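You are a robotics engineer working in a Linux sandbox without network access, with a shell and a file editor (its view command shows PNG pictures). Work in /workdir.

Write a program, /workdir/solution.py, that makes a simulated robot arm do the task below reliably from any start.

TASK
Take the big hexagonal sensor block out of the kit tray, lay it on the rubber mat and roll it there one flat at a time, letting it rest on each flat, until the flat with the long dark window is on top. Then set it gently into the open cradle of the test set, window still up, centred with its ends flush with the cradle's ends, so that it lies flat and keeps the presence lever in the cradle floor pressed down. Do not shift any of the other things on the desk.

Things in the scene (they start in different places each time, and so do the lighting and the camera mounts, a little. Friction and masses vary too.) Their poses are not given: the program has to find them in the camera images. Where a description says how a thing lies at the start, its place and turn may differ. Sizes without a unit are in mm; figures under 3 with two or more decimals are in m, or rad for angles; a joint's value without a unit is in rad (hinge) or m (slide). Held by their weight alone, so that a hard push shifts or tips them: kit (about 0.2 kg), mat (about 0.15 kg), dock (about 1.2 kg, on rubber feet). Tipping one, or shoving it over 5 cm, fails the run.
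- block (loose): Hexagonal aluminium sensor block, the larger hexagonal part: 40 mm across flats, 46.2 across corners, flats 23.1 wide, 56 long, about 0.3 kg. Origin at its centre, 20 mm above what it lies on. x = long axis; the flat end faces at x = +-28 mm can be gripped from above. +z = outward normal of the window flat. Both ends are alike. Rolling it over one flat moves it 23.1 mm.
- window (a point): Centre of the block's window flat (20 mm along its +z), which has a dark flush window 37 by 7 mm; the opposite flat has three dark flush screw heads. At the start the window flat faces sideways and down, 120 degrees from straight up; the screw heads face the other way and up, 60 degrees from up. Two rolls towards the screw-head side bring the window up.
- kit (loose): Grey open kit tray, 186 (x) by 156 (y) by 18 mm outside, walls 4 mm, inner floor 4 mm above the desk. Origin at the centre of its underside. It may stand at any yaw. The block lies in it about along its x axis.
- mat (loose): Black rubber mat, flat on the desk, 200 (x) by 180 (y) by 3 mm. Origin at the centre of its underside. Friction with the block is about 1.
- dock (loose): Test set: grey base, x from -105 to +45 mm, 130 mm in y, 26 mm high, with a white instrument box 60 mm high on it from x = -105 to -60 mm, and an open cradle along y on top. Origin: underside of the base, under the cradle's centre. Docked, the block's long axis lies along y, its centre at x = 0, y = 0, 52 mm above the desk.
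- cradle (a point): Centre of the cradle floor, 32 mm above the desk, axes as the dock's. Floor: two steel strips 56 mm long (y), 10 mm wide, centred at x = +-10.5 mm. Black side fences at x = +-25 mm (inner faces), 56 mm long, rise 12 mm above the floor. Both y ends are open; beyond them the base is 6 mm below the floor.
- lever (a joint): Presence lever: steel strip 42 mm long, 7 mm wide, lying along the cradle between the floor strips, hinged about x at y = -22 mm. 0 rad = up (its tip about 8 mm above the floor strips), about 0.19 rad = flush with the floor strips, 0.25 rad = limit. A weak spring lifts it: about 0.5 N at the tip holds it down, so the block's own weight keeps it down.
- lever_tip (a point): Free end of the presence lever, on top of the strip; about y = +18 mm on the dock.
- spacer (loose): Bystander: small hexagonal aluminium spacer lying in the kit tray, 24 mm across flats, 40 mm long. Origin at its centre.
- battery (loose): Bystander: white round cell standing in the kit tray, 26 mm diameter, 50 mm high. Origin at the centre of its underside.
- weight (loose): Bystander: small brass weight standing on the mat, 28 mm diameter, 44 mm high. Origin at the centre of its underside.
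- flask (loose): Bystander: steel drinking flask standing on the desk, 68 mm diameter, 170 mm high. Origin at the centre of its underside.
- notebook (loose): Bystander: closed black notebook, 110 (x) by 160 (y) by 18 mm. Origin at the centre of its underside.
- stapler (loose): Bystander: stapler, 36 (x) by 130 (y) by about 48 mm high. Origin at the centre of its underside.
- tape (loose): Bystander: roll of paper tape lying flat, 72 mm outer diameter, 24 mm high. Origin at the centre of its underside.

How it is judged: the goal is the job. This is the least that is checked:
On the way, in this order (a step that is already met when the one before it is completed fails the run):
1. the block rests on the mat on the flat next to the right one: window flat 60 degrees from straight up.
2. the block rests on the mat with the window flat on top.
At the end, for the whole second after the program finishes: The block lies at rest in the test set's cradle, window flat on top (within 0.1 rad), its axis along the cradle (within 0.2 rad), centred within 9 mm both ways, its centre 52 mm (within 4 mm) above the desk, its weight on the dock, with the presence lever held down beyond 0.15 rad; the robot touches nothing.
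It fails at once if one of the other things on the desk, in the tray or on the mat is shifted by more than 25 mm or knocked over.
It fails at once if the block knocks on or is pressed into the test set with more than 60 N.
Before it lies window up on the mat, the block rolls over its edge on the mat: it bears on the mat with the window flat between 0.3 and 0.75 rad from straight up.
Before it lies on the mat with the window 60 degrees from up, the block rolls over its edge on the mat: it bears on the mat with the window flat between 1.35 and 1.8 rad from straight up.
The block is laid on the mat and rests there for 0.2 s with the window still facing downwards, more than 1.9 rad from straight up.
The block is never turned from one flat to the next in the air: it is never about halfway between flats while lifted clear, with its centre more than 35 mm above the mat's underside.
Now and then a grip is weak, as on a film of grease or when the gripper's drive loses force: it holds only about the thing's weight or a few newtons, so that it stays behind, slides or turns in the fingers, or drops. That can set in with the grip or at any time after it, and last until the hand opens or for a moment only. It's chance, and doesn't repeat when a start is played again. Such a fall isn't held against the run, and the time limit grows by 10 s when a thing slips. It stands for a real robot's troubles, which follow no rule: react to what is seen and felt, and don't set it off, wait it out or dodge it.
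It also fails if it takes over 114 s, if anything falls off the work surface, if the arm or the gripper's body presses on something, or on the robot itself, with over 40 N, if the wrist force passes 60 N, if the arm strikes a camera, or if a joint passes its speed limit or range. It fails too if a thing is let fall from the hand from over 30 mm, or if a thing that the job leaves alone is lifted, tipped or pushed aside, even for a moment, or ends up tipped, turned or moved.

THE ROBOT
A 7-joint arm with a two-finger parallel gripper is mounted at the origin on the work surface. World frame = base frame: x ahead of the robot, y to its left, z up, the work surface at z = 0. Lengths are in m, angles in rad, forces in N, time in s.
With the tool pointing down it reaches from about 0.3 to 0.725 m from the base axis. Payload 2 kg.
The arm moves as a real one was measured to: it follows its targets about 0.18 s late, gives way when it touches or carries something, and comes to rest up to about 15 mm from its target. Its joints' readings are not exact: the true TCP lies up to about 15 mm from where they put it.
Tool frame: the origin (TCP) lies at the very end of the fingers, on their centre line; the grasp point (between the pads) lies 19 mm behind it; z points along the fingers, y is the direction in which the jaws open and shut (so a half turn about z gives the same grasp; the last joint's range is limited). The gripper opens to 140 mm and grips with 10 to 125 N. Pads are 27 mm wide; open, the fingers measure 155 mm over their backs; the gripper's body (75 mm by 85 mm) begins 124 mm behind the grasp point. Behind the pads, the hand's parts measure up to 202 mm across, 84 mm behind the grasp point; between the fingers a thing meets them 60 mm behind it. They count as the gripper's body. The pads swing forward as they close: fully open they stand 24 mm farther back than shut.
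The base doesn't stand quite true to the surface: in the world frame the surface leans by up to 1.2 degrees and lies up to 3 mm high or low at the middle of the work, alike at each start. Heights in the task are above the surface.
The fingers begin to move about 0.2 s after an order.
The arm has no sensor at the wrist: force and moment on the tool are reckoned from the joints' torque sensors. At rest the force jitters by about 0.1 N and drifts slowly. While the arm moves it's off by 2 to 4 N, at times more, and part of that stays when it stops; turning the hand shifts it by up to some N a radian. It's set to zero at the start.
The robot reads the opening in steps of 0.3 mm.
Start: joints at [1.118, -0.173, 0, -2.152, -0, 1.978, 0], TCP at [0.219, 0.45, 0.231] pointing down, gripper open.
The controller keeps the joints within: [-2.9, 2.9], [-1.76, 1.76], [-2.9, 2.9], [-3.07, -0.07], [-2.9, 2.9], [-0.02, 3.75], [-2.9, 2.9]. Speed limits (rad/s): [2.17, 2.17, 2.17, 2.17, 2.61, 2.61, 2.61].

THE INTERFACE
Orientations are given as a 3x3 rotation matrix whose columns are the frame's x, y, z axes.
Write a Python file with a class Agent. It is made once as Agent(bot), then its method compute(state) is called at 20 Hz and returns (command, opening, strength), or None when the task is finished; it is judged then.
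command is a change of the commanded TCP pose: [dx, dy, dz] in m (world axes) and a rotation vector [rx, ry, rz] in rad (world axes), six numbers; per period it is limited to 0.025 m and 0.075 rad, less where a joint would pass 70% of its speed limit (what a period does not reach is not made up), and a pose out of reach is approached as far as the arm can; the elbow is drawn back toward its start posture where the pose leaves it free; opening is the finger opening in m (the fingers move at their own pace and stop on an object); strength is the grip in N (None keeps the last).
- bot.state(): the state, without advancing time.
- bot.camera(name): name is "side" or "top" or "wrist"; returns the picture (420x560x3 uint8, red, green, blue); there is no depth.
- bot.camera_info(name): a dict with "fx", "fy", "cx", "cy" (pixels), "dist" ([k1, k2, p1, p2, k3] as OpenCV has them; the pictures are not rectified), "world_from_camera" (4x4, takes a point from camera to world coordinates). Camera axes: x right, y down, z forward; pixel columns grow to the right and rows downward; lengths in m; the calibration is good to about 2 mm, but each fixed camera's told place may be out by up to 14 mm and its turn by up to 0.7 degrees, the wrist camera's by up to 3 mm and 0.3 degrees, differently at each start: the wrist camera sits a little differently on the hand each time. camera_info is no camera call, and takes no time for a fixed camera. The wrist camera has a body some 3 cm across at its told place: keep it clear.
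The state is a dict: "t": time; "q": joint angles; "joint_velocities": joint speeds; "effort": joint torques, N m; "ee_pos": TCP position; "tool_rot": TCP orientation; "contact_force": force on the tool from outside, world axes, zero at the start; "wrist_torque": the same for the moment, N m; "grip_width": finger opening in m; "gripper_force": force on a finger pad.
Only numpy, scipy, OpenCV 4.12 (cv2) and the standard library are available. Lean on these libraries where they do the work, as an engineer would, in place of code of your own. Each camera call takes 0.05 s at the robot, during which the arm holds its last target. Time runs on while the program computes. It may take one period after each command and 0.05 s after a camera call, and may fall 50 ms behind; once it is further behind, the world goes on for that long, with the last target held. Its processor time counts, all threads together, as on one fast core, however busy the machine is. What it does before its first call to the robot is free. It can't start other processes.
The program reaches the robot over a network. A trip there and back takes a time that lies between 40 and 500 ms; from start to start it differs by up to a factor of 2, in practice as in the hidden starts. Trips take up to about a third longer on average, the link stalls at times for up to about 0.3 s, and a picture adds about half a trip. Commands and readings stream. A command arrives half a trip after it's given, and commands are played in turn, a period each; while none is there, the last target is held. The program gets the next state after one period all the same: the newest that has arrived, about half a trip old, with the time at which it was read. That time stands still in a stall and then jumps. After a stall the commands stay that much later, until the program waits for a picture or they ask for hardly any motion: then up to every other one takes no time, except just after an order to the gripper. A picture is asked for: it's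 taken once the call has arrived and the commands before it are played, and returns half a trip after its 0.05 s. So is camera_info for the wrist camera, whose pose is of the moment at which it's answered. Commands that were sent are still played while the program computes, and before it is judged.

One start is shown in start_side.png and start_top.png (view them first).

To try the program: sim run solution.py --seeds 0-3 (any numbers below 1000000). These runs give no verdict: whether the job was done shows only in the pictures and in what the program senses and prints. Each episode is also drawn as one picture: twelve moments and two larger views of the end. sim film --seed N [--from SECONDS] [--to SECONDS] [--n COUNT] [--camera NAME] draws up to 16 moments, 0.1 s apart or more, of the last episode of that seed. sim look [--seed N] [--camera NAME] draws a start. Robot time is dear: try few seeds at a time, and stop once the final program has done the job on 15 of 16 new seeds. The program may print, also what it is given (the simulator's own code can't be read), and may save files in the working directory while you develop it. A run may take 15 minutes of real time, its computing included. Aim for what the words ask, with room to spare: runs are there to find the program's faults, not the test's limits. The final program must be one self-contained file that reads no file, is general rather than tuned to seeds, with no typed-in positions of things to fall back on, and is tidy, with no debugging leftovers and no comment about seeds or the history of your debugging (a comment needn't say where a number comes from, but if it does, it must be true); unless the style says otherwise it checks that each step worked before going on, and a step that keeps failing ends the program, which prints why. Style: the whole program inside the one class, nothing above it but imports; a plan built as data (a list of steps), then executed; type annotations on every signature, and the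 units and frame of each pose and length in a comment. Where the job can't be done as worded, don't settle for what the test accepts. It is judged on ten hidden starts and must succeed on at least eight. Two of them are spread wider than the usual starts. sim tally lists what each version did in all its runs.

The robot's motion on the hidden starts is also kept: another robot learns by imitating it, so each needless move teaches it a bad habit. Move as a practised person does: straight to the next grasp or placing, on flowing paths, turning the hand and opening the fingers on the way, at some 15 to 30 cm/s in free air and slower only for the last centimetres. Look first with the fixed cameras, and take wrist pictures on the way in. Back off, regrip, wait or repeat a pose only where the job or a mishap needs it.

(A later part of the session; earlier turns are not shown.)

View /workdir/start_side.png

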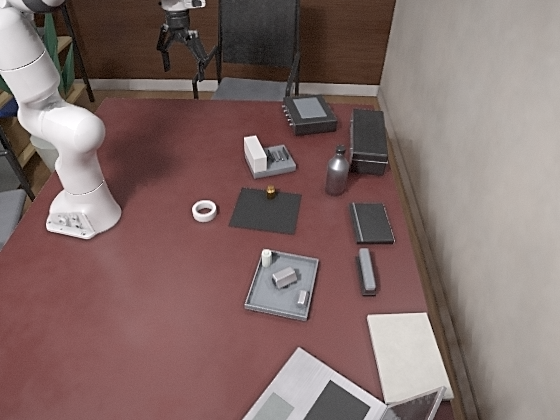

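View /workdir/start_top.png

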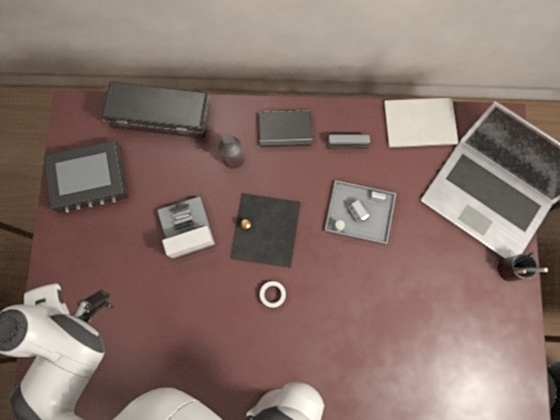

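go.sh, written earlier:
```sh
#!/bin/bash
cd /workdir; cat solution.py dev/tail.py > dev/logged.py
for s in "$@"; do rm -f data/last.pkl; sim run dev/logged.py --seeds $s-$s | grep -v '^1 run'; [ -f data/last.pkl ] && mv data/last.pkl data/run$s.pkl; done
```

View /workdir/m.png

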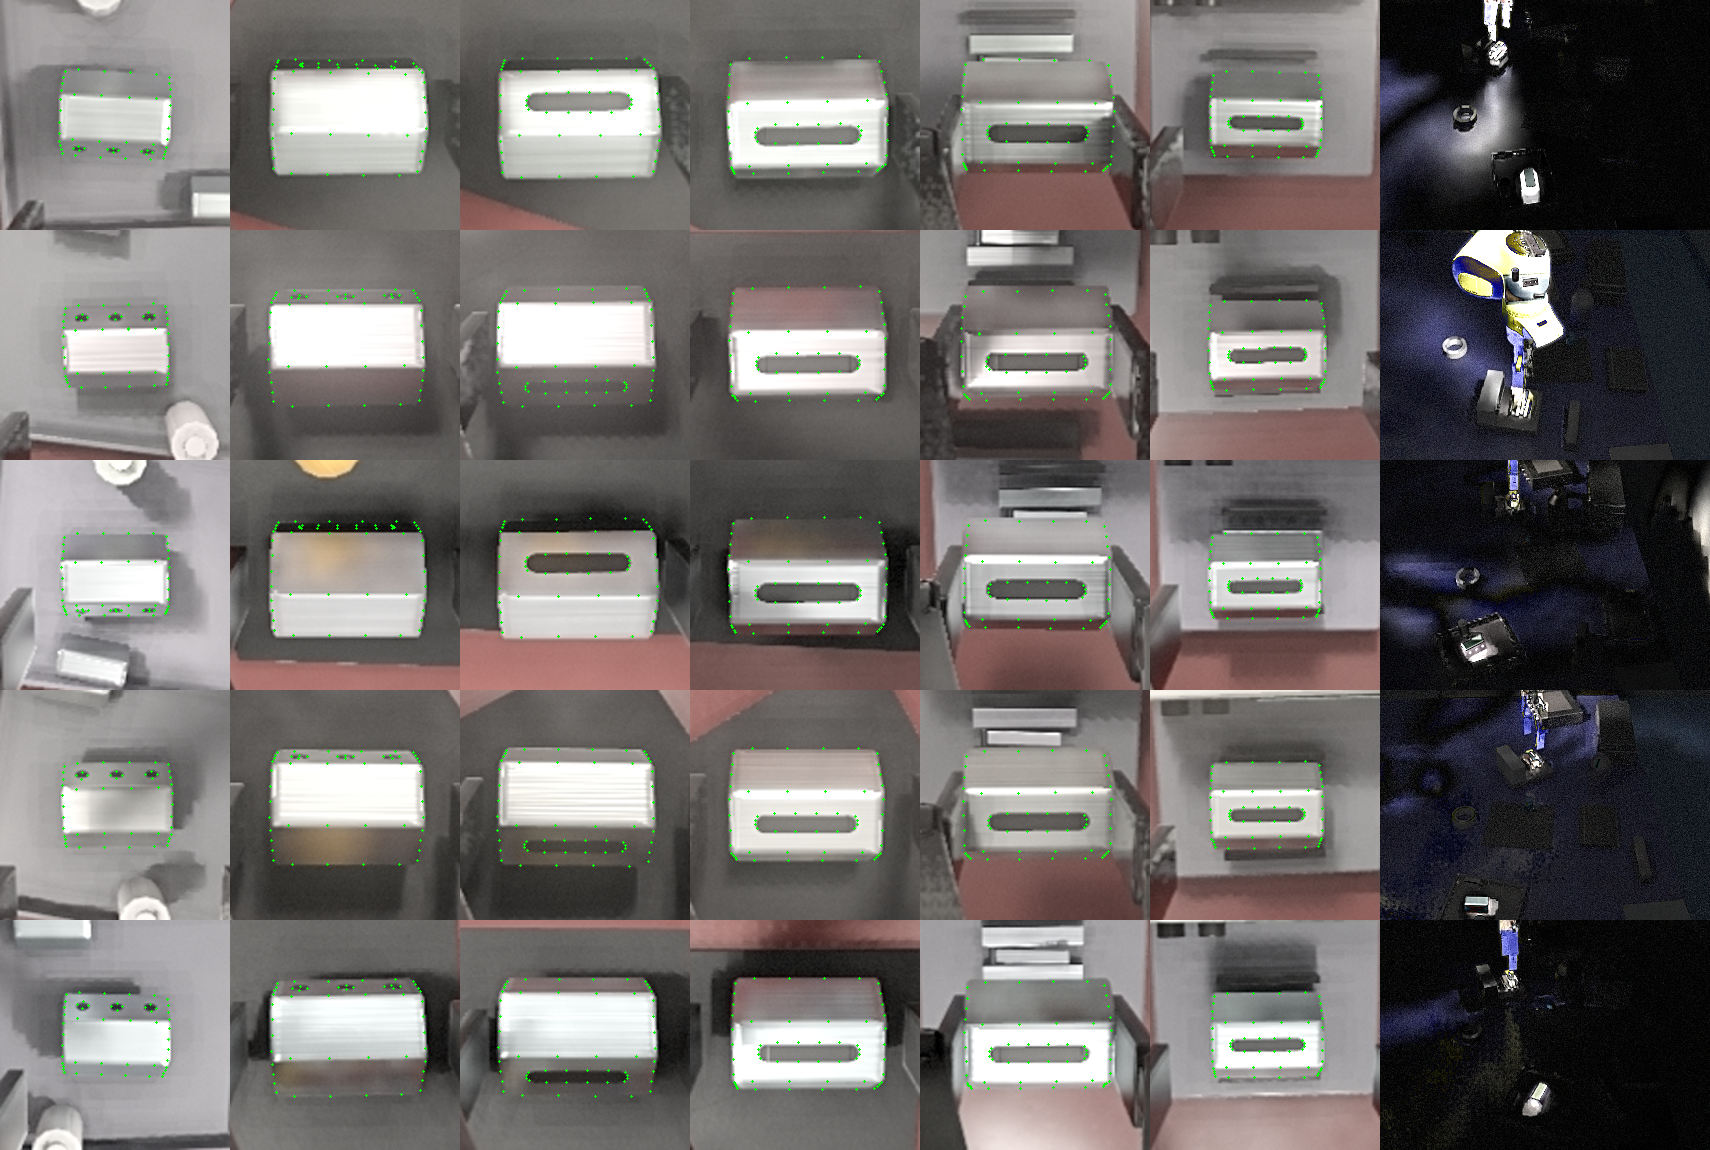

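```bash
cd /workdir; sed -i 's/def _match(s,view,name,\*a):/def _match(s,view,name,*a,**k):/; s/super()._match(view,name,\*a)/super()._match(view,name,*a,**k)/' dev/tail.py
cat > dev/t_dock.py <<'E'
from common import *
ims=[]
for s in sys.argv[1:]:
    log,views,matches,events=pickle.load(open(f'data/run{s}.pkl','rb'));A=Agent(Fake(log[0]))
    dock=[m for m in matches if m[1]=='cradle'][-1];R=A._frames(dock[2])[:2,:2];t0=views[dock[0]]['st']['t']
    print('seed',s)
    for l in [l for l in log if l['t']>t0+.9][::3]:
        if 'wrist' in l['where']: break
        print('  %.2f'%l['t'],l['where'][14:].ljust(9),'err',((l['hand']-l['target'])[:2]@R*1e3).round(1),'blk',((l['block']-dock[2])[:2]@R*1e3).round(1),'z %.0f'%((l['block'][2]-dock[2][2]-.052)*1e3),'trim',(l['trim'][:2]@R*1e3).round(1),l['contact_force'].round(0))
    for i in (dock[0],dock[0]+1):
        V=A._view(views[i]['rgb'],views[i]['info']);ims.append(crop(A,V,[('cradle',dock[2]),('dock',dock[2])]+[('block',m[2]) for m in matches if m[0]==i and m[1] in('block','window')][-1:],75,600))
sheet(ims[::2]+ims[1::2],3)
E
python3 dev/t_dock.py 13 18 20
```

View /workdir/m.png

```text
seed 13
  32.46 await     err [-1.2 -3.3] blk [-1.2 -3.3] z 25 trim [-0.3 -1.2] [ 4.  3. -2.]
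  32.60 await     err [-0.5 -4.9] blk [-0.5 -4.9] z 14 trim [-0.1 -0.3] [ 5.  1. -2.]
  32.76 await     err [ 0.8 -5.2] blk [ 0.8 -5.2] z 11 trim [-0.2  1.1] [ 3.  2. -1.]
  32.90 await     err [ 1.2 -4.9] blk [ 1.1 -5. ] z 11 trim [-0.5  2.4] [ 4.  3. -1.]
  33.06 await     err [ 1.2 -4.9] blk [ 1.2 -4.9] z 11 trim [-0.8  3.8] [ 4.  3. -0.]
  33.18 await     err [ 1.1 -4.9] blk [ 1.1 -4.9] z 11 trim [-1.1  5.1] [ 4.  3. -1.]
  33.36 await     err [ 0.8 -4.7] blk [ 0.8 -4.8] z 11 trim [-1.4  6.4] [ 4.  2. -1.]
  33.51 await     err [ 0.5 -4.6] blk [ 0.5 -4.6] z 11 trim [-1.6  7.6] [ 4.  2. -2.]
  33.66 await     err [ 0.4 -4.5] blk [ 0.3 -4.6] z 10 trim [-1.7  8.8] [ 3.  1. -3.]
  33.81 set_down  err [ 0.7 -4. ] blk [ 0.6 -4. ] z 11 trim [-1.8 10. ] [3. 3. 0.]
  33.96 set_down  err [ 1.4 -2.8] blk [ 1.3 -2.8] z 12 trim [-2.1 10.8] [ 3.  4. -2.]
  34.08 set_down  err [ 2.  -1.8] blk [ 1.9 -1.9] z 13 trim [-2.6 11.3] [ 4.  3. -4.]
  34.26 set_down  err [ 2.8 -1.1] blk [ 2.6 -1.2] z 13 trim [-3.2 11.5] [ 2.  5. -2.]
  34.40 set_down  err [ 2.6 -1.4] blk [ 2.5 -1.4] z 10 trim [-3.8 11.6] [ 2.  3. -1.]
  34.55 set_down  err [ 1.8 -1.7] blk [ 1.8 -1.7] z 7 trim [-4.  11.5] [ 3.  3. -1.]
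  34.70 set_down  err [ 1.1 -1.6] blk [ 1.1 -1.7] z 4 trim [-4.1 11.4] [ 3.  3. -2.]
  34.86 set_down  err [ 1.3 -1. ] blk [ 1.3 -1. ] z 3 trim [-4.3 11.3] [4. 3. 0.]
  35.01 let_go    err [ 1.3 -0.9] blk [ 1.3 -0.9] z 3 trim [-4.3 11.3] [4. 3. 2.]
  35.16 let_go    err [ 1.4 -0.9] blk [ 1.3 -0.9] z 3 trim [-4.3 11.3] [3. 2. 3.]
  35.31 let_go    err [1.2 0.4] blk [ 1.3 -0.9] z 3 trim [-4.3 11.3] [ 3.  1. -2.]
  35.45 let_go    err [-0.1  2.1] blk [ 1.3 -0.9] z 3 trim [-4.3 11.3] [5. 2. 1.]
  35.60 follow    err [-0.1  4.3] blk [ 1.3 -0.9] z 3 trim [-4.3 10.6] [2. 2. 1.]
  35.75 follow    err [0.2 5.3] blk [ 1.3 -0.9] z 3 trim [-4.2  9.2] [4. 3. 0.]
  35.91 follow    err [-0.   5.8] blk [ 1.3 -0.9] z 3 trim [-3.9  7.8] [4. 1. 0.]
  36.05 follow    err [-2.   8.2] blk [ 1.3 -0.9] z 3 trim [-3.4  6.5] [ 3.  0. -2.]
seed 18
  29.06 set_down  err [-0.2 -1.8] blk [-0.2 -1.7] z 15 trim [0.6 1. ] [ 2.  2. -2.]
  29.21 set_down  err [ 0.8 -3.3] blk [ 0.9 -3.2] z 8 trim [0.5 1.4] [ 1. -1. -4.]
  29.36 set_down  err [ 2.2 -3.6] blk [ 2.2 -3.6] z 8 trim [0.1 2.3] [ 2. -0. -1.]
  29.51 set_down  err [ 2.8 -3.5] blk [ 2.8 -3.4] z 8 trim [-0.6  3.1] [ 2. -1. -2.]
  29.66 set_down  err [ 2.6 -3.2] blk [ 2.5 -3.2] z 6 trim [-1.2  3.9] [ 1.  0. -3.]
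  29.81 set_down  err [ 2.2 -3. ] blk [ 2.2 -2.9] z 3 trim [-1.8  4.6] [ 1. -1.  2.]
  29.96 let_go    err [ 2.8 -2.8] blk [ 2.7 -2.7] z 3 trim [-2.   4.8] [ 1. -1.  1.]
  30.11 let_go    err [ 3.2 -2.7] blk [ 2.7 -2.7] z 3 trim [-2.   4.8] [ 2. -2.  2.]
  30.26 let_go    err [ 3.3 -2.5] blk [ 2.7 -2.7] z 3 trim [-2.   4.8] [ 2. -1.  1.]
  30.40 follow    err [ 3.1 -2.3] blk [ 2.7 -2.7] z 3 trim [-2.   4.8] [ 1. -1.  1.]
  30.56 follow    err [ 2.6 -1.5] blk [ 2.7 -2.7] z 3 trim [-2.6  5.1] [ 2. -1. -0.]
  30.71 follow    err [ 2.4 -1.3] blk [ 2.7 -2.7] z 3 trim [-3.   5.1] [ 1. -1.  0.]
  30.86 follow    err [ 1.7 -0. ] blk [ 2.7 -2.7] z 3 trim [-2.9  4.7] [ 1. -1. -0.]
  31.00 follow    err [1.2 2.4] blk [ 2.7 -2.7] z 3 trim [-2.7  4.1] [ 2. -0. -3.]
seed 20
  31.93 await     err [-1.5 -4. ] blk [-1.4 -4. ] z 17 trim [0.2 1.6] [ 1. -0. -0.]
  32.07 await     err [-1.6 -3. ] blk [-1.5 -2.9] z 9 trim [0.6 2.3] [ 3.  1. -2.]
  32.23 await     err [-0.6 -2.7] blk [-0.5 -2.7] z 9 trim [0.9 3.1] [ 1. -0. -2.]
  32.38 await     err [ 0.4 -2.6] blk [ 0.4 -2.6] z 9 trim [0.9 3.8] [ 1.  2. -4.]
  32.53 await     err [ 1.4 -2.4] blk [ 1.4 -2.4] z 9 trim [0.6 4.4] [ 1.  0. -3.]
  32.66 await     err [ 2.2 -2.2] blk [ 2.2 -2.2] z 9 trim [0.1 5. ] [ 1.  2. -3.]
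  32.82 await     err [ 2.9 -1.8] blk [ 3.  -1.8] z 9 trim [-0.7  5.6] [ 1.  1. -3.]
  32.96 await     err [ 3.4 -1.6] blk [ 3.4 -1.5] z 9 trim [-1.6  6. ] [ 0. -0. -4.]
  33.12 set_down  err [ 3.6 -1.4] blk [ 3.6 -1.3] z 10 trim [-2.5  6.4] [ 1.  1. -3.]
  33.27 set_down  err [ 3.3 -1.2] blk [ 3.3 -1.2] z 11 trim [-3.5  6.7] [ 2.  2. -3.]
  33.42 set_down  err [ 2.7 -1.2] blk [ 2.6 -1.1] z 11 trim [-4.2  7. ] [ 2. -0. -4.]
  33.58 set_down  err [ 1.6 -1. ] blk [ 1.6 -1. ] z 11 trim [-4.7  7.3] [ 2. -1. -3.]
  33.73 set_down  err [ 0.2 -0.8] blk [ 0.2 -0.8] z 9 trim [-4.8  7.4] [ 3. -2. -1.]
  33.88 set_down  err [-1.3 -0.6] blk [-1.3 -0.6] z 7 trim [-4.5  7.4] [ 3. -1. -0.]
  34.03 set_down  err [-2.4 -0.4] blk [-2.4 -0.4] z 5 trim [-4.   7.4] [ 3.  0. -2.]
  34.11 set_down  err [-2.9 -0.4] blk [-2.9 -0.3] z 4 trim [-3.5  7.4] [ 3. -1. -2.]
  34.11 set_down  err [-2.9 -0.4] blk [-2.9 -0.3] z 4 trim [-3.5  7.4] [ 3. -1. -2.]
  34.48 set_down  err [-4.2 -0.3] blk [-4.2 -0.3] z 0 trim [-2.8  7.4] [1. 2. 1.]
  34.63 let_go    err [-4.2 -0.3] blk [-4.2 -0.3] z 0 trim [-2.8  7.4] [2. 2. 1.]
  34.78 let_go    err [-3.9 -0.3] blk [-4.2 -0.3] z 0 trim [-2.8  7.4] [1. 1. 2.]
  34.92 let_go    err [-3.4 -0.3] blk [-4.2 -0.3] z 0 trim [-2.8  7.4] [ 0. -1.  4.]
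  35.06 let_go    err [-2.6 -0.3] blk [-4.2 -0.3] z 0 trim [-2.8  7.4] [ 1. -1.  1.]
  35.23 let_go    err [-2.5 -0.1] blk [-4.2 -0.3] z 0 trim [-2.8  7.4] [ 1. -1.  1.]
  35.30 follow    err [-2.3 -0. ] blk [-4.2 -0.3] z 0 trim [-2.6  7.4] [ 2. -0.  2.]
  35.52 follow    err [-2.1  0.1] blk [-4.2 -0.3] z 0 trim [-2.2  7.2] [ 2. -0.  1.]
  35.67 follow    err [-2.1  0.2] blk [-4.2 -0.3] z 0 trim [-1.8  6.6] [ 2. -1.  0.]
  35.83 follow    err [-2.2  0.3] blk [-4.2 -0.3] z 0 trim [-1.4  5.9] [ 2. -1.  0.]
```

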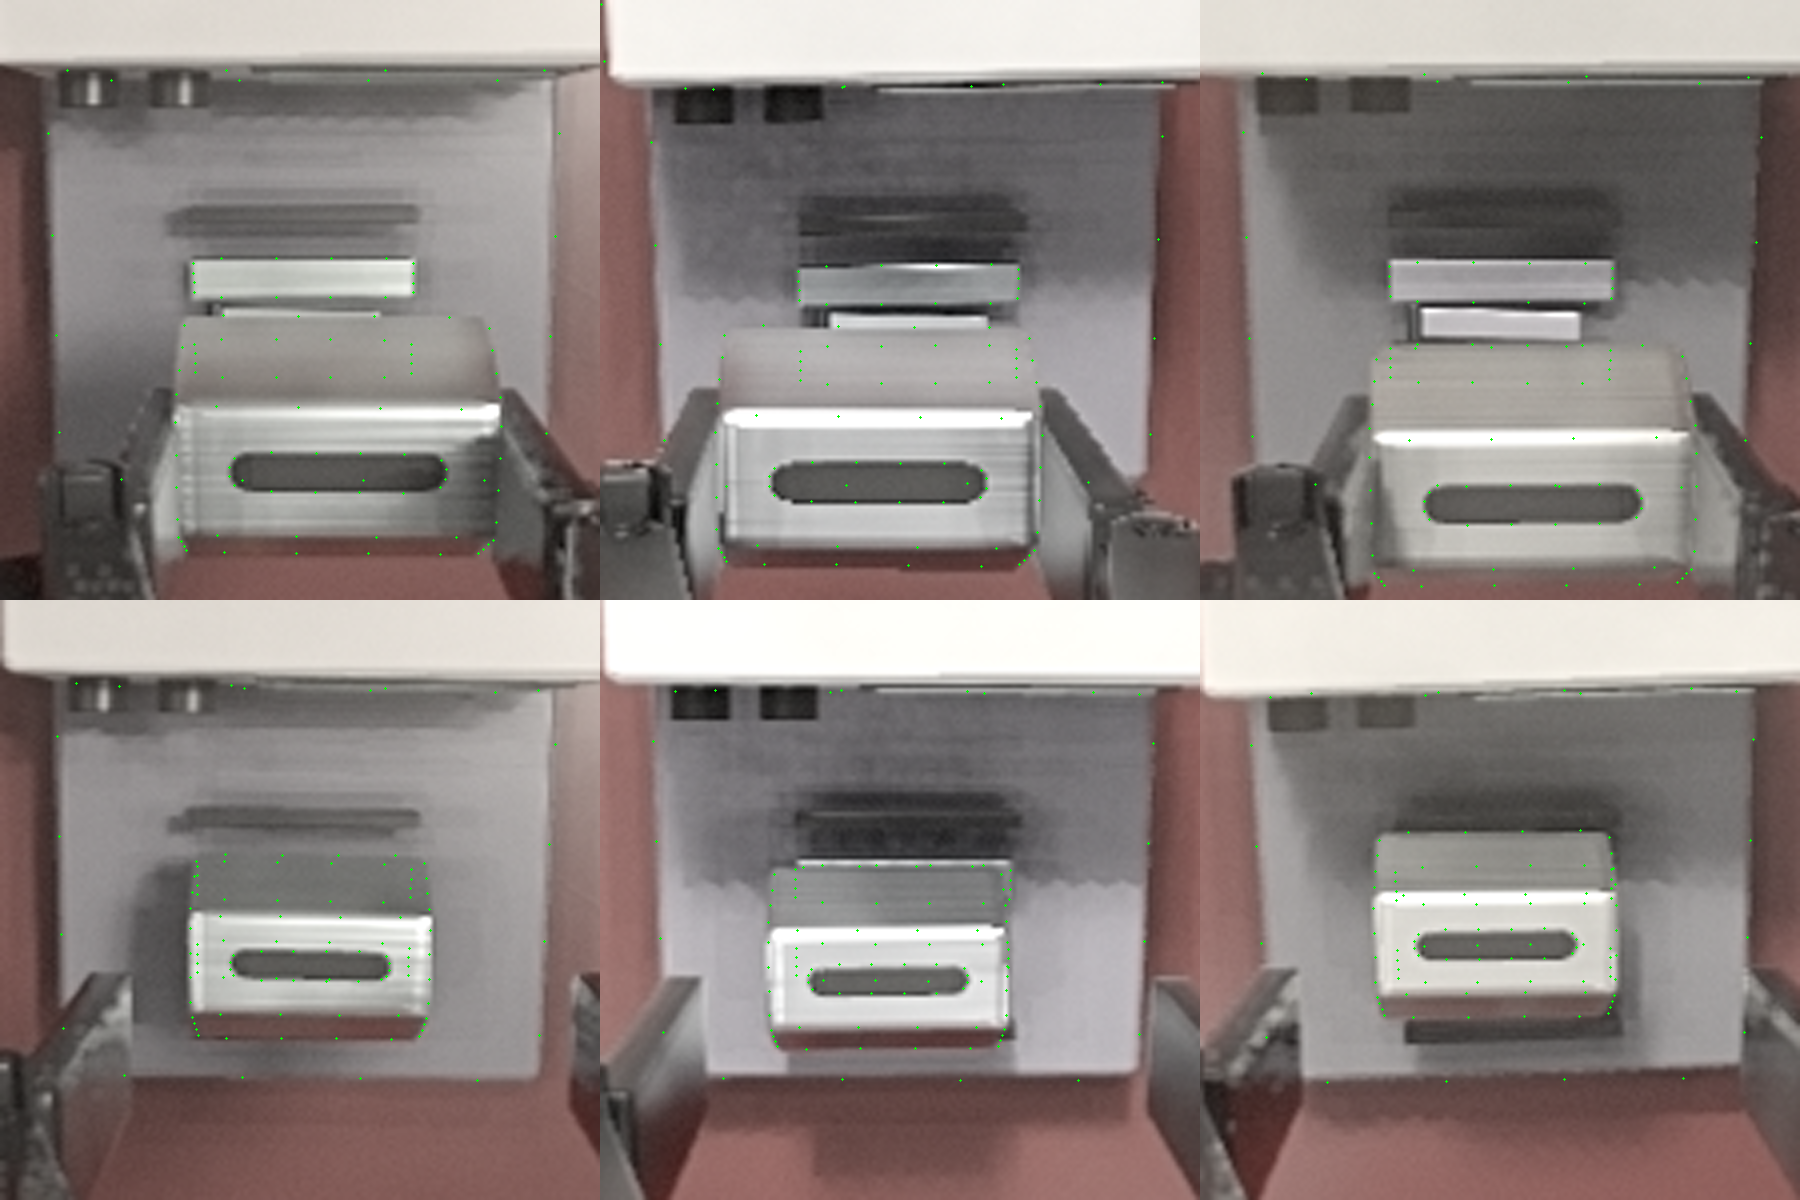

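```bash
cd /workdir; PYTHONPATH=dev python3 - <<'E'
from ed import *
rep("PRESS = 6.0 ","PRESS = 7.0 ")
rep('''        arc = self._turned(self.target, edge, np.linspace(0, way * self.FLAT, 30))
''','''        arc = self._turned(self._hand(), edge, np.linspace(0, way * self.FLAT, 30))
        arc += self.target - arc[0]
''')
between("        path = self._curve([self.target] + [self._raised(goal, height)","        yield from self._set_down(goal[2] - 0.025)",'''        self.trim[:2] += (self.target - self._hand())[:2]  # the hand has stood for the picture: this is no lag
        path = self._curve([self.target] + [self._raised(goal, height) for height in (0.045, 0.026)])  # m
        yield from self._follow(path, speed=0.12, end_speed=self.CREEP)
        yield from self._await(across=0.012)
''')
rep("def _see_block(self, view: View, reach: float, turn: float) -> None:\n        \"\"\"Looks for the resting block within `reach` (m) and `turn` (rad) of its expected pose.\"\"\"",
'''def _see_block(self, view: View, reach: float, turn: float, trust: float = 0.01) -> None:
        """Looks for the resting block within `reach` (m) and `turn` (rad) of its expected pose.

        Another flat than the expected one is believed if it scores better by `trust`.
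        """''')
rep("return 0.015 * rolled","return trust * rolled")
rep('''ready]))
        self._see_block((yield from self._wrist_view()), 0.03, 0.3)''','''ready]))
        # The window can vanish on a slanting flat that mirrors the mat; on top it has to be seen.
        self._see_block((yield from self._wrist_view()), 0.03, 0.3, trust=0.05 if turns else 0.01)''')
rep('''        self.joints = self.state["q"] + np.linalg.pinv(self._jacobian(self.state["q"])) @ self._twist(self._hand(), pose)
''','''        read = self.state["q"]
        self.joints = read + np.linalg.pinv(self._jacobian(read)) @ self._twist(self._hand(), pose)
''')
rep('"""Height of what lies under each pose, m."""','"""World z (m) of what lies under each pose: cradle, test set\'s base, tray, mat or desk."""')
rep('''    def _place(self, block: np.ndarray) -> str:
''','''    def _place(self, block: np.ndarray) -> str:
        """What the block rests on; the cradle counts only within 6 mm and 0.1 rad of its seat."""
''')
rep('''        if self._margin(block, self.mat, self.MAT_HALF) > 0.02:
            return "mat"
        return "tray" if self._margin(block, self.tray, self.TRAY_HALF) > 0 else "elsewhere"
''','''        return "mat" if self._margin(block, self.mat, self.MAT_HALF) > 0.02 else "elsewhere"
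''')
rep("# x, y, z, radius; hand frame","# x, y, z, radius; hand frame, m");rep("# x, y, top, radius","# x, y, top, radius; world, m")
rep("(0, 0.07, -0.07, 0.15, -0.15)):","(0, 0.07, -0.07, 0.15, -0.15)):  # m, up and aside")
save()
E
echo "lay_on_mat/follow 14" > data/fault.txt; dev/go.sh 10; rm data/fault.txt; dev/go.sh 13 18 20 21 | grep -v "done:\|printed\|drawn"; python3 dev/sum.py 13 18 20 21; python3 dev/t_roll.py 13 18 20 21 2>/dev/null; python3 dev/t_dock.py 13 18 20 21| grep -B1 -A0 "seed\|let_go" | awk '/seed/||/set_down/'
```

```text
seed 10: ran (30.59 s, 1.75 s of it while the program computed)
  peaks (forces smoothed over 0.04 s; joint_speed as a share of its limit): {'wrist_N': 34.65, 'joint_speed': 0.45}
  printed:
      6.7 s  mishap: the block slipped out of the fingers
     11.6 s  mishap: the fingers have come down on something
     18.0 s  mishap: the fingers have come down on something
     20.9 s  mishap: the fingers have come down on something
     23.8 s  mishap: the fingers have come down on something
     26.7 s  mishap: the fingers have come down on something
     28.4 s  stopped: could not lay the block on the mat in 6 attempts
        END rel [201.  503.9 -27.5] yaw 1.133
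seed 10 drawn, picture: /workdir/pics/film_46_10.png
seed 13: ran (37.93 s, 0.34 s of it while the program computed)
  peaks (forces smoothed over 0.04 s; joint_speed as a share of its limit): {'wrist_N': 9.66, 'joint_speed': 0.44}
        END rel [ 4.8 -2.5  1.3] yaw 0.029
seed 18: ran (33.82 s, 0.26 s of it while the program computed)
  peaks (forces smoothed over 0.04 s; joint_speed as a share of its limit): {'wrist_N': 8.78, 'joint_speed': 0.42}
        END rel [ 2.  -1.8  2.5] yaw 0.010
seed 20: ran (38.5 s, 0.28 s of it while the program computed)
  peaks (forces smoothed over 0.04 s; joint_speed as a share of its limit): {'wrist_N': 8.56, 'joint_speed': 0.5}
        END rel [-0.1 -2.9  2.3] yaw 0.004
seed 21: ran (33.5 s, 0.23 s of it while the program computed)
  peaks (forces smoothed over 0.04 s; joint_speed as a share of its limit): {'wrist_N': 8.44, 'joint_speed': 0.43}
        END rel [-1.2  0.5  0.6] yaw 0.012
13 T 35.3 mat moved [0.6 0.5 4.2] roll Fz [(2.8, 4.6), (2.3, 4.8)] scores t0.39 b0.15 b0.12 b0.27 b0.24 b0.19 w0.60 d0.37 c0.30 b0.24
   awaits [('roll/await', 0.35), ('roll/await', 0.6)]
18 T 31.6 mat moved [ -0.6  -0.9 -11.1] roll Fz [(1.4, 3.9), (1.1, 3.6)] scores t0.36 b0.11 b0.15 b0.28 b0.26 b0.17 w0.62 d0.45 c0.29 b0.23
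   awaits [('roll/await', 0.35), ('roll/await', 0.3)]
20 T 35.7 mat moved [-0.2  0.2 -5.6] roll Fz [(0.2, 2.6), (3.1, 5.6)] scores t0.33 b0.16 b0.15 b0.20 b0.26 b0.18 w0.62 d0.44 c0.28 b0.25
   awaits [('roll/await', 0.35), ('roll/await', 0.35)]
21 T 31.1 mat moved [ 0.  -0.6  2.6] roll Fz [(2.8, 5.3), (2.5, 5.3)] scores t0.35 b0.20 b0.14 b0.21 b0.27 b0.19 w0.61 d0.49 c0.60 b0.26
   awaits [('roll/await', 0.35), ('roll/await', 0.35), ('lay_in_cradle/await', 0.2)]
20 weak [(16.29, 'roll', 12.5, 55.6), (16.32, 'roll', 10.0, 55.6), (17.19, 'roll', 9.3, 55.6)] 19
13 r0.65 dir -1.44 base 1.4 [0.7 5.2 4.7 2.5 2.5 3.7 5.2] Fh max 10 T 2.2 err [ -4.  -5.  -6.  -3. -49.]
13 r0.65 dir -1.40 base -0.4 [3.4 6.5 8.  3.1 4.9 4.4 5. ] Fh max 10 T 2.5 err [ -8.  -1.  -7.   2. -40.]
18 r0.65 dir -1.38 base 1.1 [2.2 4.1 3.5 2.3 2.6 3.7 6.3] Fh max 7 T 2.2 err [  0.  -3.  -8.  -9. -47.]
18 r0.65 dir -1.36 base -0.1 [1.8 5.6 4.5 2.5 3.9 5.2 7.4] Fh max 6 T 2.2 err [ -6.  -4.  -8.  -5. -43.]
20 r0.51 dir -2.14 base 0.5 [ 0.3 -0.5  0.8  1.9  3.4  5.6  5.9] Fh max 9 T 2.4 err [ 4. -0. -8.  5. 36.]
20 r0.50 dir -2.07 base -1.2 [1.5 5.3 6.  6.8 7.4 7.7 5.6] Fh max 6 T 2.3 err [-2.  4. -5.  9. 42.]
21 r0.62 dir -1.51 base 0.3 [5.1 5.5 6.1 5.3 3.5 4.4 6. ] Fh max 8 T 2.3 err [-4. -3. -5.  2. 36.]
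21 r0.62 dir -1.48 base 0.0 [3.5 6.  6.9 5.5 3.5 4.5 5.6] Fh max 7 T 2.2 err [-5.  2. -5.  5. 39.]
seed 13
  33.55 set_down  err [ 0.6 -2.2] blk [ 0.6 -2.3] z 3 trim [-1.3  5.5] [ 2. -0.  4.]
seed 18
  30.11 set_down  err [ 1.9 -2.7] blk [ 1.8 -2.7] z 3 trim [-3.4  7.4] [ 2. -2.  2.]
seed 20
  33.87 set_down  err [ 0.6 -1.3] blk [ 0.5 -1.3] z 1 trim [1.3 5.4] [ 2. -2.  3.]
seed 21
  29.49 set_down  err [-1.9  1.6] blk [-1.9  1.6] z 1 trim [ 0.7 -2.2] [3. 1. 5.]
```

```bash
cd /workdir; python3 dev/t_dock.py 13 | head -24; python3 - <<'E'
import sys;sys.path.insert(0,'dev')
from common import *
log,views,matches,events=pickle.load(open('data/run10.pkl','rb'));A=Agent(Fake(log[0]));ims=[]
for i,n,p,sc in matches:
    if i>2 and n=='block':
        V=A._view(views[i]['rgb'],views[i]['info']);print(i,p,round(sc,2),A._score(V,'block shape',A._level(p,p[2])[None],.0012))
        ims.append(crop(A,V,[(n,p)],70,450))
log,views,matches,events=pickle.load(open('data/run13.pkl','rb'));dock=[m for m in matches if m[1]=='cradle'][-1]
ims=ims[:6]
for i in (dock[0],dock[0]+1):
    V=A._view(views[i]['rgb'],views[i]['info']);ims.append(crop(A,V,[('cradle',dock[2]),('dock',dock[2])]+[('block',m[2]) for m in matches if m[0]==i and m[1] in('block','window')][-1:],75,450))
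sheet(ims,4)
E
```

View /workdir/m.png

```text
seed 13
  32.34 set_down  err [-0.5 -4.1] blk [-0.5 -4.1] z 30 trim [-0.3 -1.9] [ 3.  5. -2.]
  32.51 set_down  err [-0.5 -5.3] blk [-0.5 -5.4] z 24 trim [-0.2 -0.8] [ 5.  3. -1.]
  32.64 set_down  err [ 0.5 -5.3] blk [ 0.5 -5.3] z 22 trim [-0.2  0.5] [ 4.  2. -1.]
  32.79 set_down  err [ 1.  -4.9] blk [ 1.  -4.9] z 20 trim [-0.4  1.7] [ 4.  1. -2.]
  32.94 set_down  err [ 1.  -4.3] blk [ 1.  -4.3] z 17 trim [-0.7  2.8] [4. 1. 1.]
  33.11 set_down  err [ 0.9 -3.7] blk [ 0.8 -3.7] z 13 trim [-0.9  3.7] [ 4.  4. -1.]
  33.25 set_down  err [ 0.7 -3.1] blk [ 0.6 -3.2] z 9 trim [-1.   4.4] [ 5.  2. -1.]
  33.39 set_down  err [ 0.6 -2.6] blk [ 0.6 -2.7] z 6 trim [-1.2  5. ] [ 3.  1. -2.]
  33.55 set_down  err [ 0.6 -2.2] blk [ 0.6 -2.3] z 3 trim [-1.3  5.5] [ 2. -0.  4.]
  33.71 let_go    err [ 0.8 -2. ] blk [ 0.8 -2.1] z 3 trim [-1.4  5.7] [2. 1. 3.]
  33.86 let_go    err [ 0.8 -2. ] blk [ 0.8 -2.1] z 3 trim [-1.4  5.7] [2. 1. 5.]
  33.99 let_go    err [ 0.9 -1.9] blk [ 0.8 -2.1] z 3 trim [-1.4  5.7] [2. 2. 6.]
  34.16 let_go    err [ 1.2 -1.5] blk [ 0.8 -2.1] z 3 trim [-1.4  5.7] [ 3.  3. -0.]
  34.31 follow    err [ 1.7 -1.8] blk [ 0.8 -2.1] z 3 trim [-1.5  5.8] [3. 3. 1.]
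  34.46 follow    err [ 2.6 -2.3] blk [ 0.8 -2.1] z 3 trim [-2.1  6.3] [2. 3. 1.]
  34.58 follow    err [ 3.2 -2.5] blk [ 0.8 -2.1] z 3 trim [-2.4  6.2] [1. 3. 1.]
  34.73 follow    err [ 2.6 -0. ] blk [ 0.8 -2.1] z 3 trim [-2.4  5.7] [ 1.  4. -1.]
  34.88 follow    err [0.1 4.8] blk [ 0.8 -2.1] z 3 trim [-2.2  4.8] [ 6.  2. -2.]
3 [ 0.5163  0.2658  0.0194  1.5276 -1.0472] 0.09 [0.2039]
4 [ 0.5165  0.2661  0.0236  1.4863 -1.0472] 0.11 [0.1761]
5 [ 0.5191  0.2706  0.0238  1.4717 -1.0472] 0.11 [0.2687]
6 [ 0.5178  0.2773  0.0215  1.4837 -1.0472] 0.1 [0.2158]
7 [ 0.5138  0.277   0.0219  1.5076 -1.0472] 0.13 [0.1994]
8 [ 0.5166  0.2679  0.0223  1.4835 -1.0472] 0.13 [0.2186]
9 [ 0.517   0.2766  0.0235  1.4679 -1.0472] 0.13 [0.2059]
10 [ 0.5141  0.2775  0.0228  1.4703 -1.0472] 0.14 [0.199]
```

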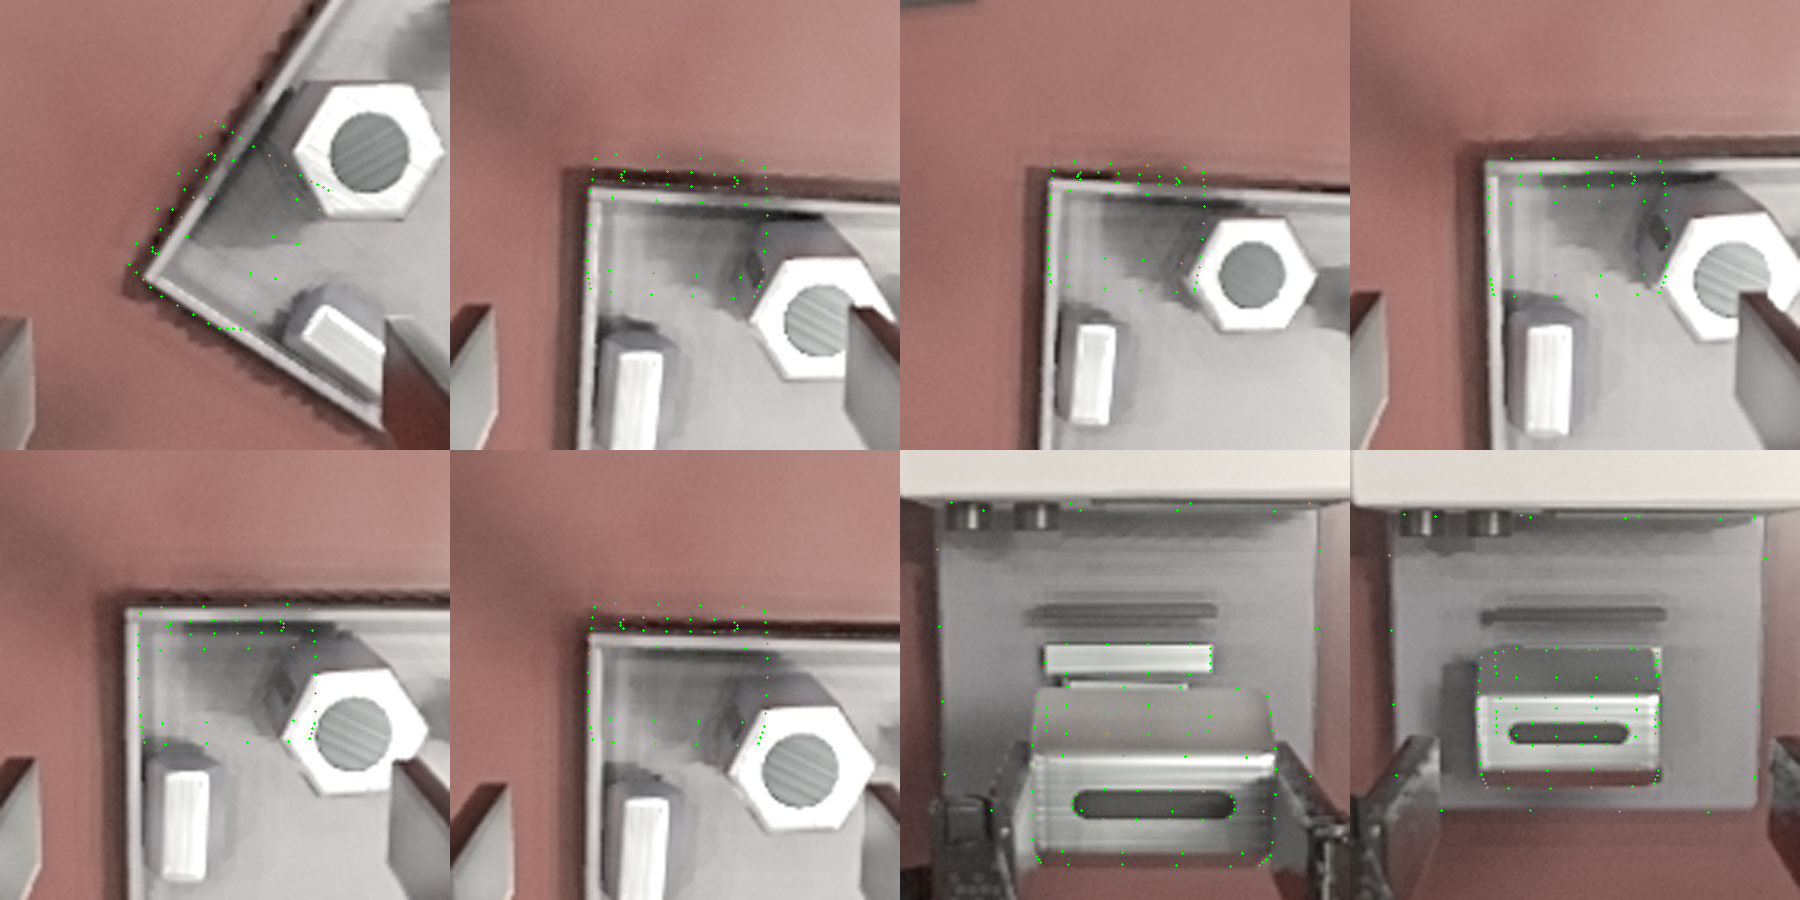

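```bash
cd /workdir; PYTHONPATH=dev python3 - <<'E'
from ed import *
rep('''            self._see_block(view, 0.12 + back / 2 if self.astray else 0.03, np.pi / 2)
''','''            reach = 0.12 + back / 2 if self.astray else 0.03  # m
            if self.astray and self._see_upended(view, reach):
                raise self.Stop("the block has landed on its end, where it cannot be gripped by its ends")
            self._see_block(view, reach, np.pi / 2)
''')
rep('''    def _see_held_block(''','''    def _see_upended(self, view: View, reach: float) -> bool:
        """Whether the block stands on one end within `reach` (m) of its expected pose."""
        grid = self._grid(self._level(self.block, 0), (reach, reach, 0, self.FLAT / 2, 0), (0.005, 0.005, 1, 0.2, 1))
        grid[:, 2] = self._floor(grid) + self.LENGTH
        return self._match(view, "block end", grid, (0.003, 0.003, 0.002, 0.08, 0), (0.004, 0.001))[1] > 0.45

    def _see_held_block(''')
rep('''            "window": window,
''','''            "block end": [self._line(self.APOTHEM * out - self.SIDE / 2 * along,
                                     self.APOTHEM * out + self.SIDE / 2 * along, out) for out, along in sides],
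            "window": window,
''')
rep("        inner = np.subtract","        sides = [self._frames(np.array([0, 0, 0, turns * self.FLAT, 0]))[:3, :2].T for turns in range(6)]\n        inner = np.subtract")
rep('''        near = self.block
        if reach''','''        def far_off(poses: np.ndarray) -> np.ndarray:
            return 0.3 * np.linalg.norm((poses - self.block)[:, :2], axis=1)

        near = self.block
        if reach''')
rep("(0.003, 0.001), keep=80)","(0.003, 0.001), far_off, keep=80)")
save()
E
python3 - <<'E'
import sys;sys.path.insert(0,'/workdir/dev')
from common import *
for s in (10,2,3,4,5,6,7,8,9,11,12,13,15,18,20,21,22):
    log,views,matches,events=pickle.load(open(f'/workdir/data/run{s}.pkl','rb'));A=Agent(Fake(log[0]));o=[];m0=A._match
    def m(*a,**k):
        r=m0(*a,**k);o.append(round(float(r[1]),2));return r
    A._match=m
    for v in views[2:]:
        if v['info']['fx']>350 or v['target' if 0 else 'prior']['target'][2]<.1: continue
        for k,p in v['prior'].items(): setattr(A,k,p.copy())
        A._see_upended(A._view(v['rgb'],v['info']),.12)
    print(s,o)
E
sed -i "s/A\.q/float(A.seen)/g" dev/t_wide.py; python3 dev/t_wide.py 5 7 11 13 18 20 | cut -c1-150; awk 'length>120' solution.py
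```

```text
10 [0.25, 0.59, 0.43, 0.53, 0.47, 0.49, 0.55, 0.46, 0.49]
2 [0.23, 0.22, 0.22]
3 [0.29, 0.29, 0.24]
4 [0.27, 0.25, 0.19]
5 [0.17, 0.21, 0.32]
6 [0.26, 0.38, 0.27]
7 [0.3, 0.27, 0.25]
8 [0.22, 0.23, 0.29]
9 [0.24, 0.17, 0.15, 0.23]
11 [0.31, 0.24, 0.2, 0.19]
12 [0.32, 0.21, 0.23, 0.32, 0.22, 0.23]
13 [0.15, 0.23, 0.26]
15 [0.25, 0.26, 0.21]
18 [0.22, 0.25, 0.24]
20 [0.24, 0.34, 0.24]
21 [0.3, 0.25, 0.34]
22 [0.21, 0.2, 0.24]
5 0.14/1.00(0) 0.14/1.00(0) 0.14/1.00(0) none:0.07/0.00 | 0.24/1.00(0) 0.24/1.00(0) 0.24/1.00(0) none:0.07/0.00 | cpu 1.06
7 0.14/1.00(0) 0.14/1.00(0) 0.14/1.00(0) none:0.10/0.00 | 0.24/1.00(0) 0.24/1.00(0) 0.24/1.00(0) none:0.06/1.00 | cpu 1.09
11 0.07/0.00(78) 0.15/1.00(0) 0.15/1.00(0) none:0.09/0.00 | 0.25/1.00(1) 0.25/1.00(1) 0.25/1.00(1) none:0.07/0.00 | cpu 1.06
13 0.14/1.00(1) 0.14/1.00(0) 0.14/1.00(0) none:0.05/0.00 | 0.23/1.00(0) 0.23/1.00(0) 0.23/1.00(0) none:0.08/0.00 | cpu 0.95
18 0.10/0.00(92) 0.10/0.00(28) 0.10/0.00(90) none:0.10/0.00 | 0.22/1.00(1) 0.22/1.00(2) 0.22/1.00(1) none:0.06/0.00 | cpu 1.04
20 0.15/1.00(0) 0.15/1.00(0) 0.08/0.00(118) none:0.08/0.00 | 0.24/1.00(0) 0.24/1.00(0) 0.24/1.00(0) none:0.04/0.00 | cpu 1.01
```

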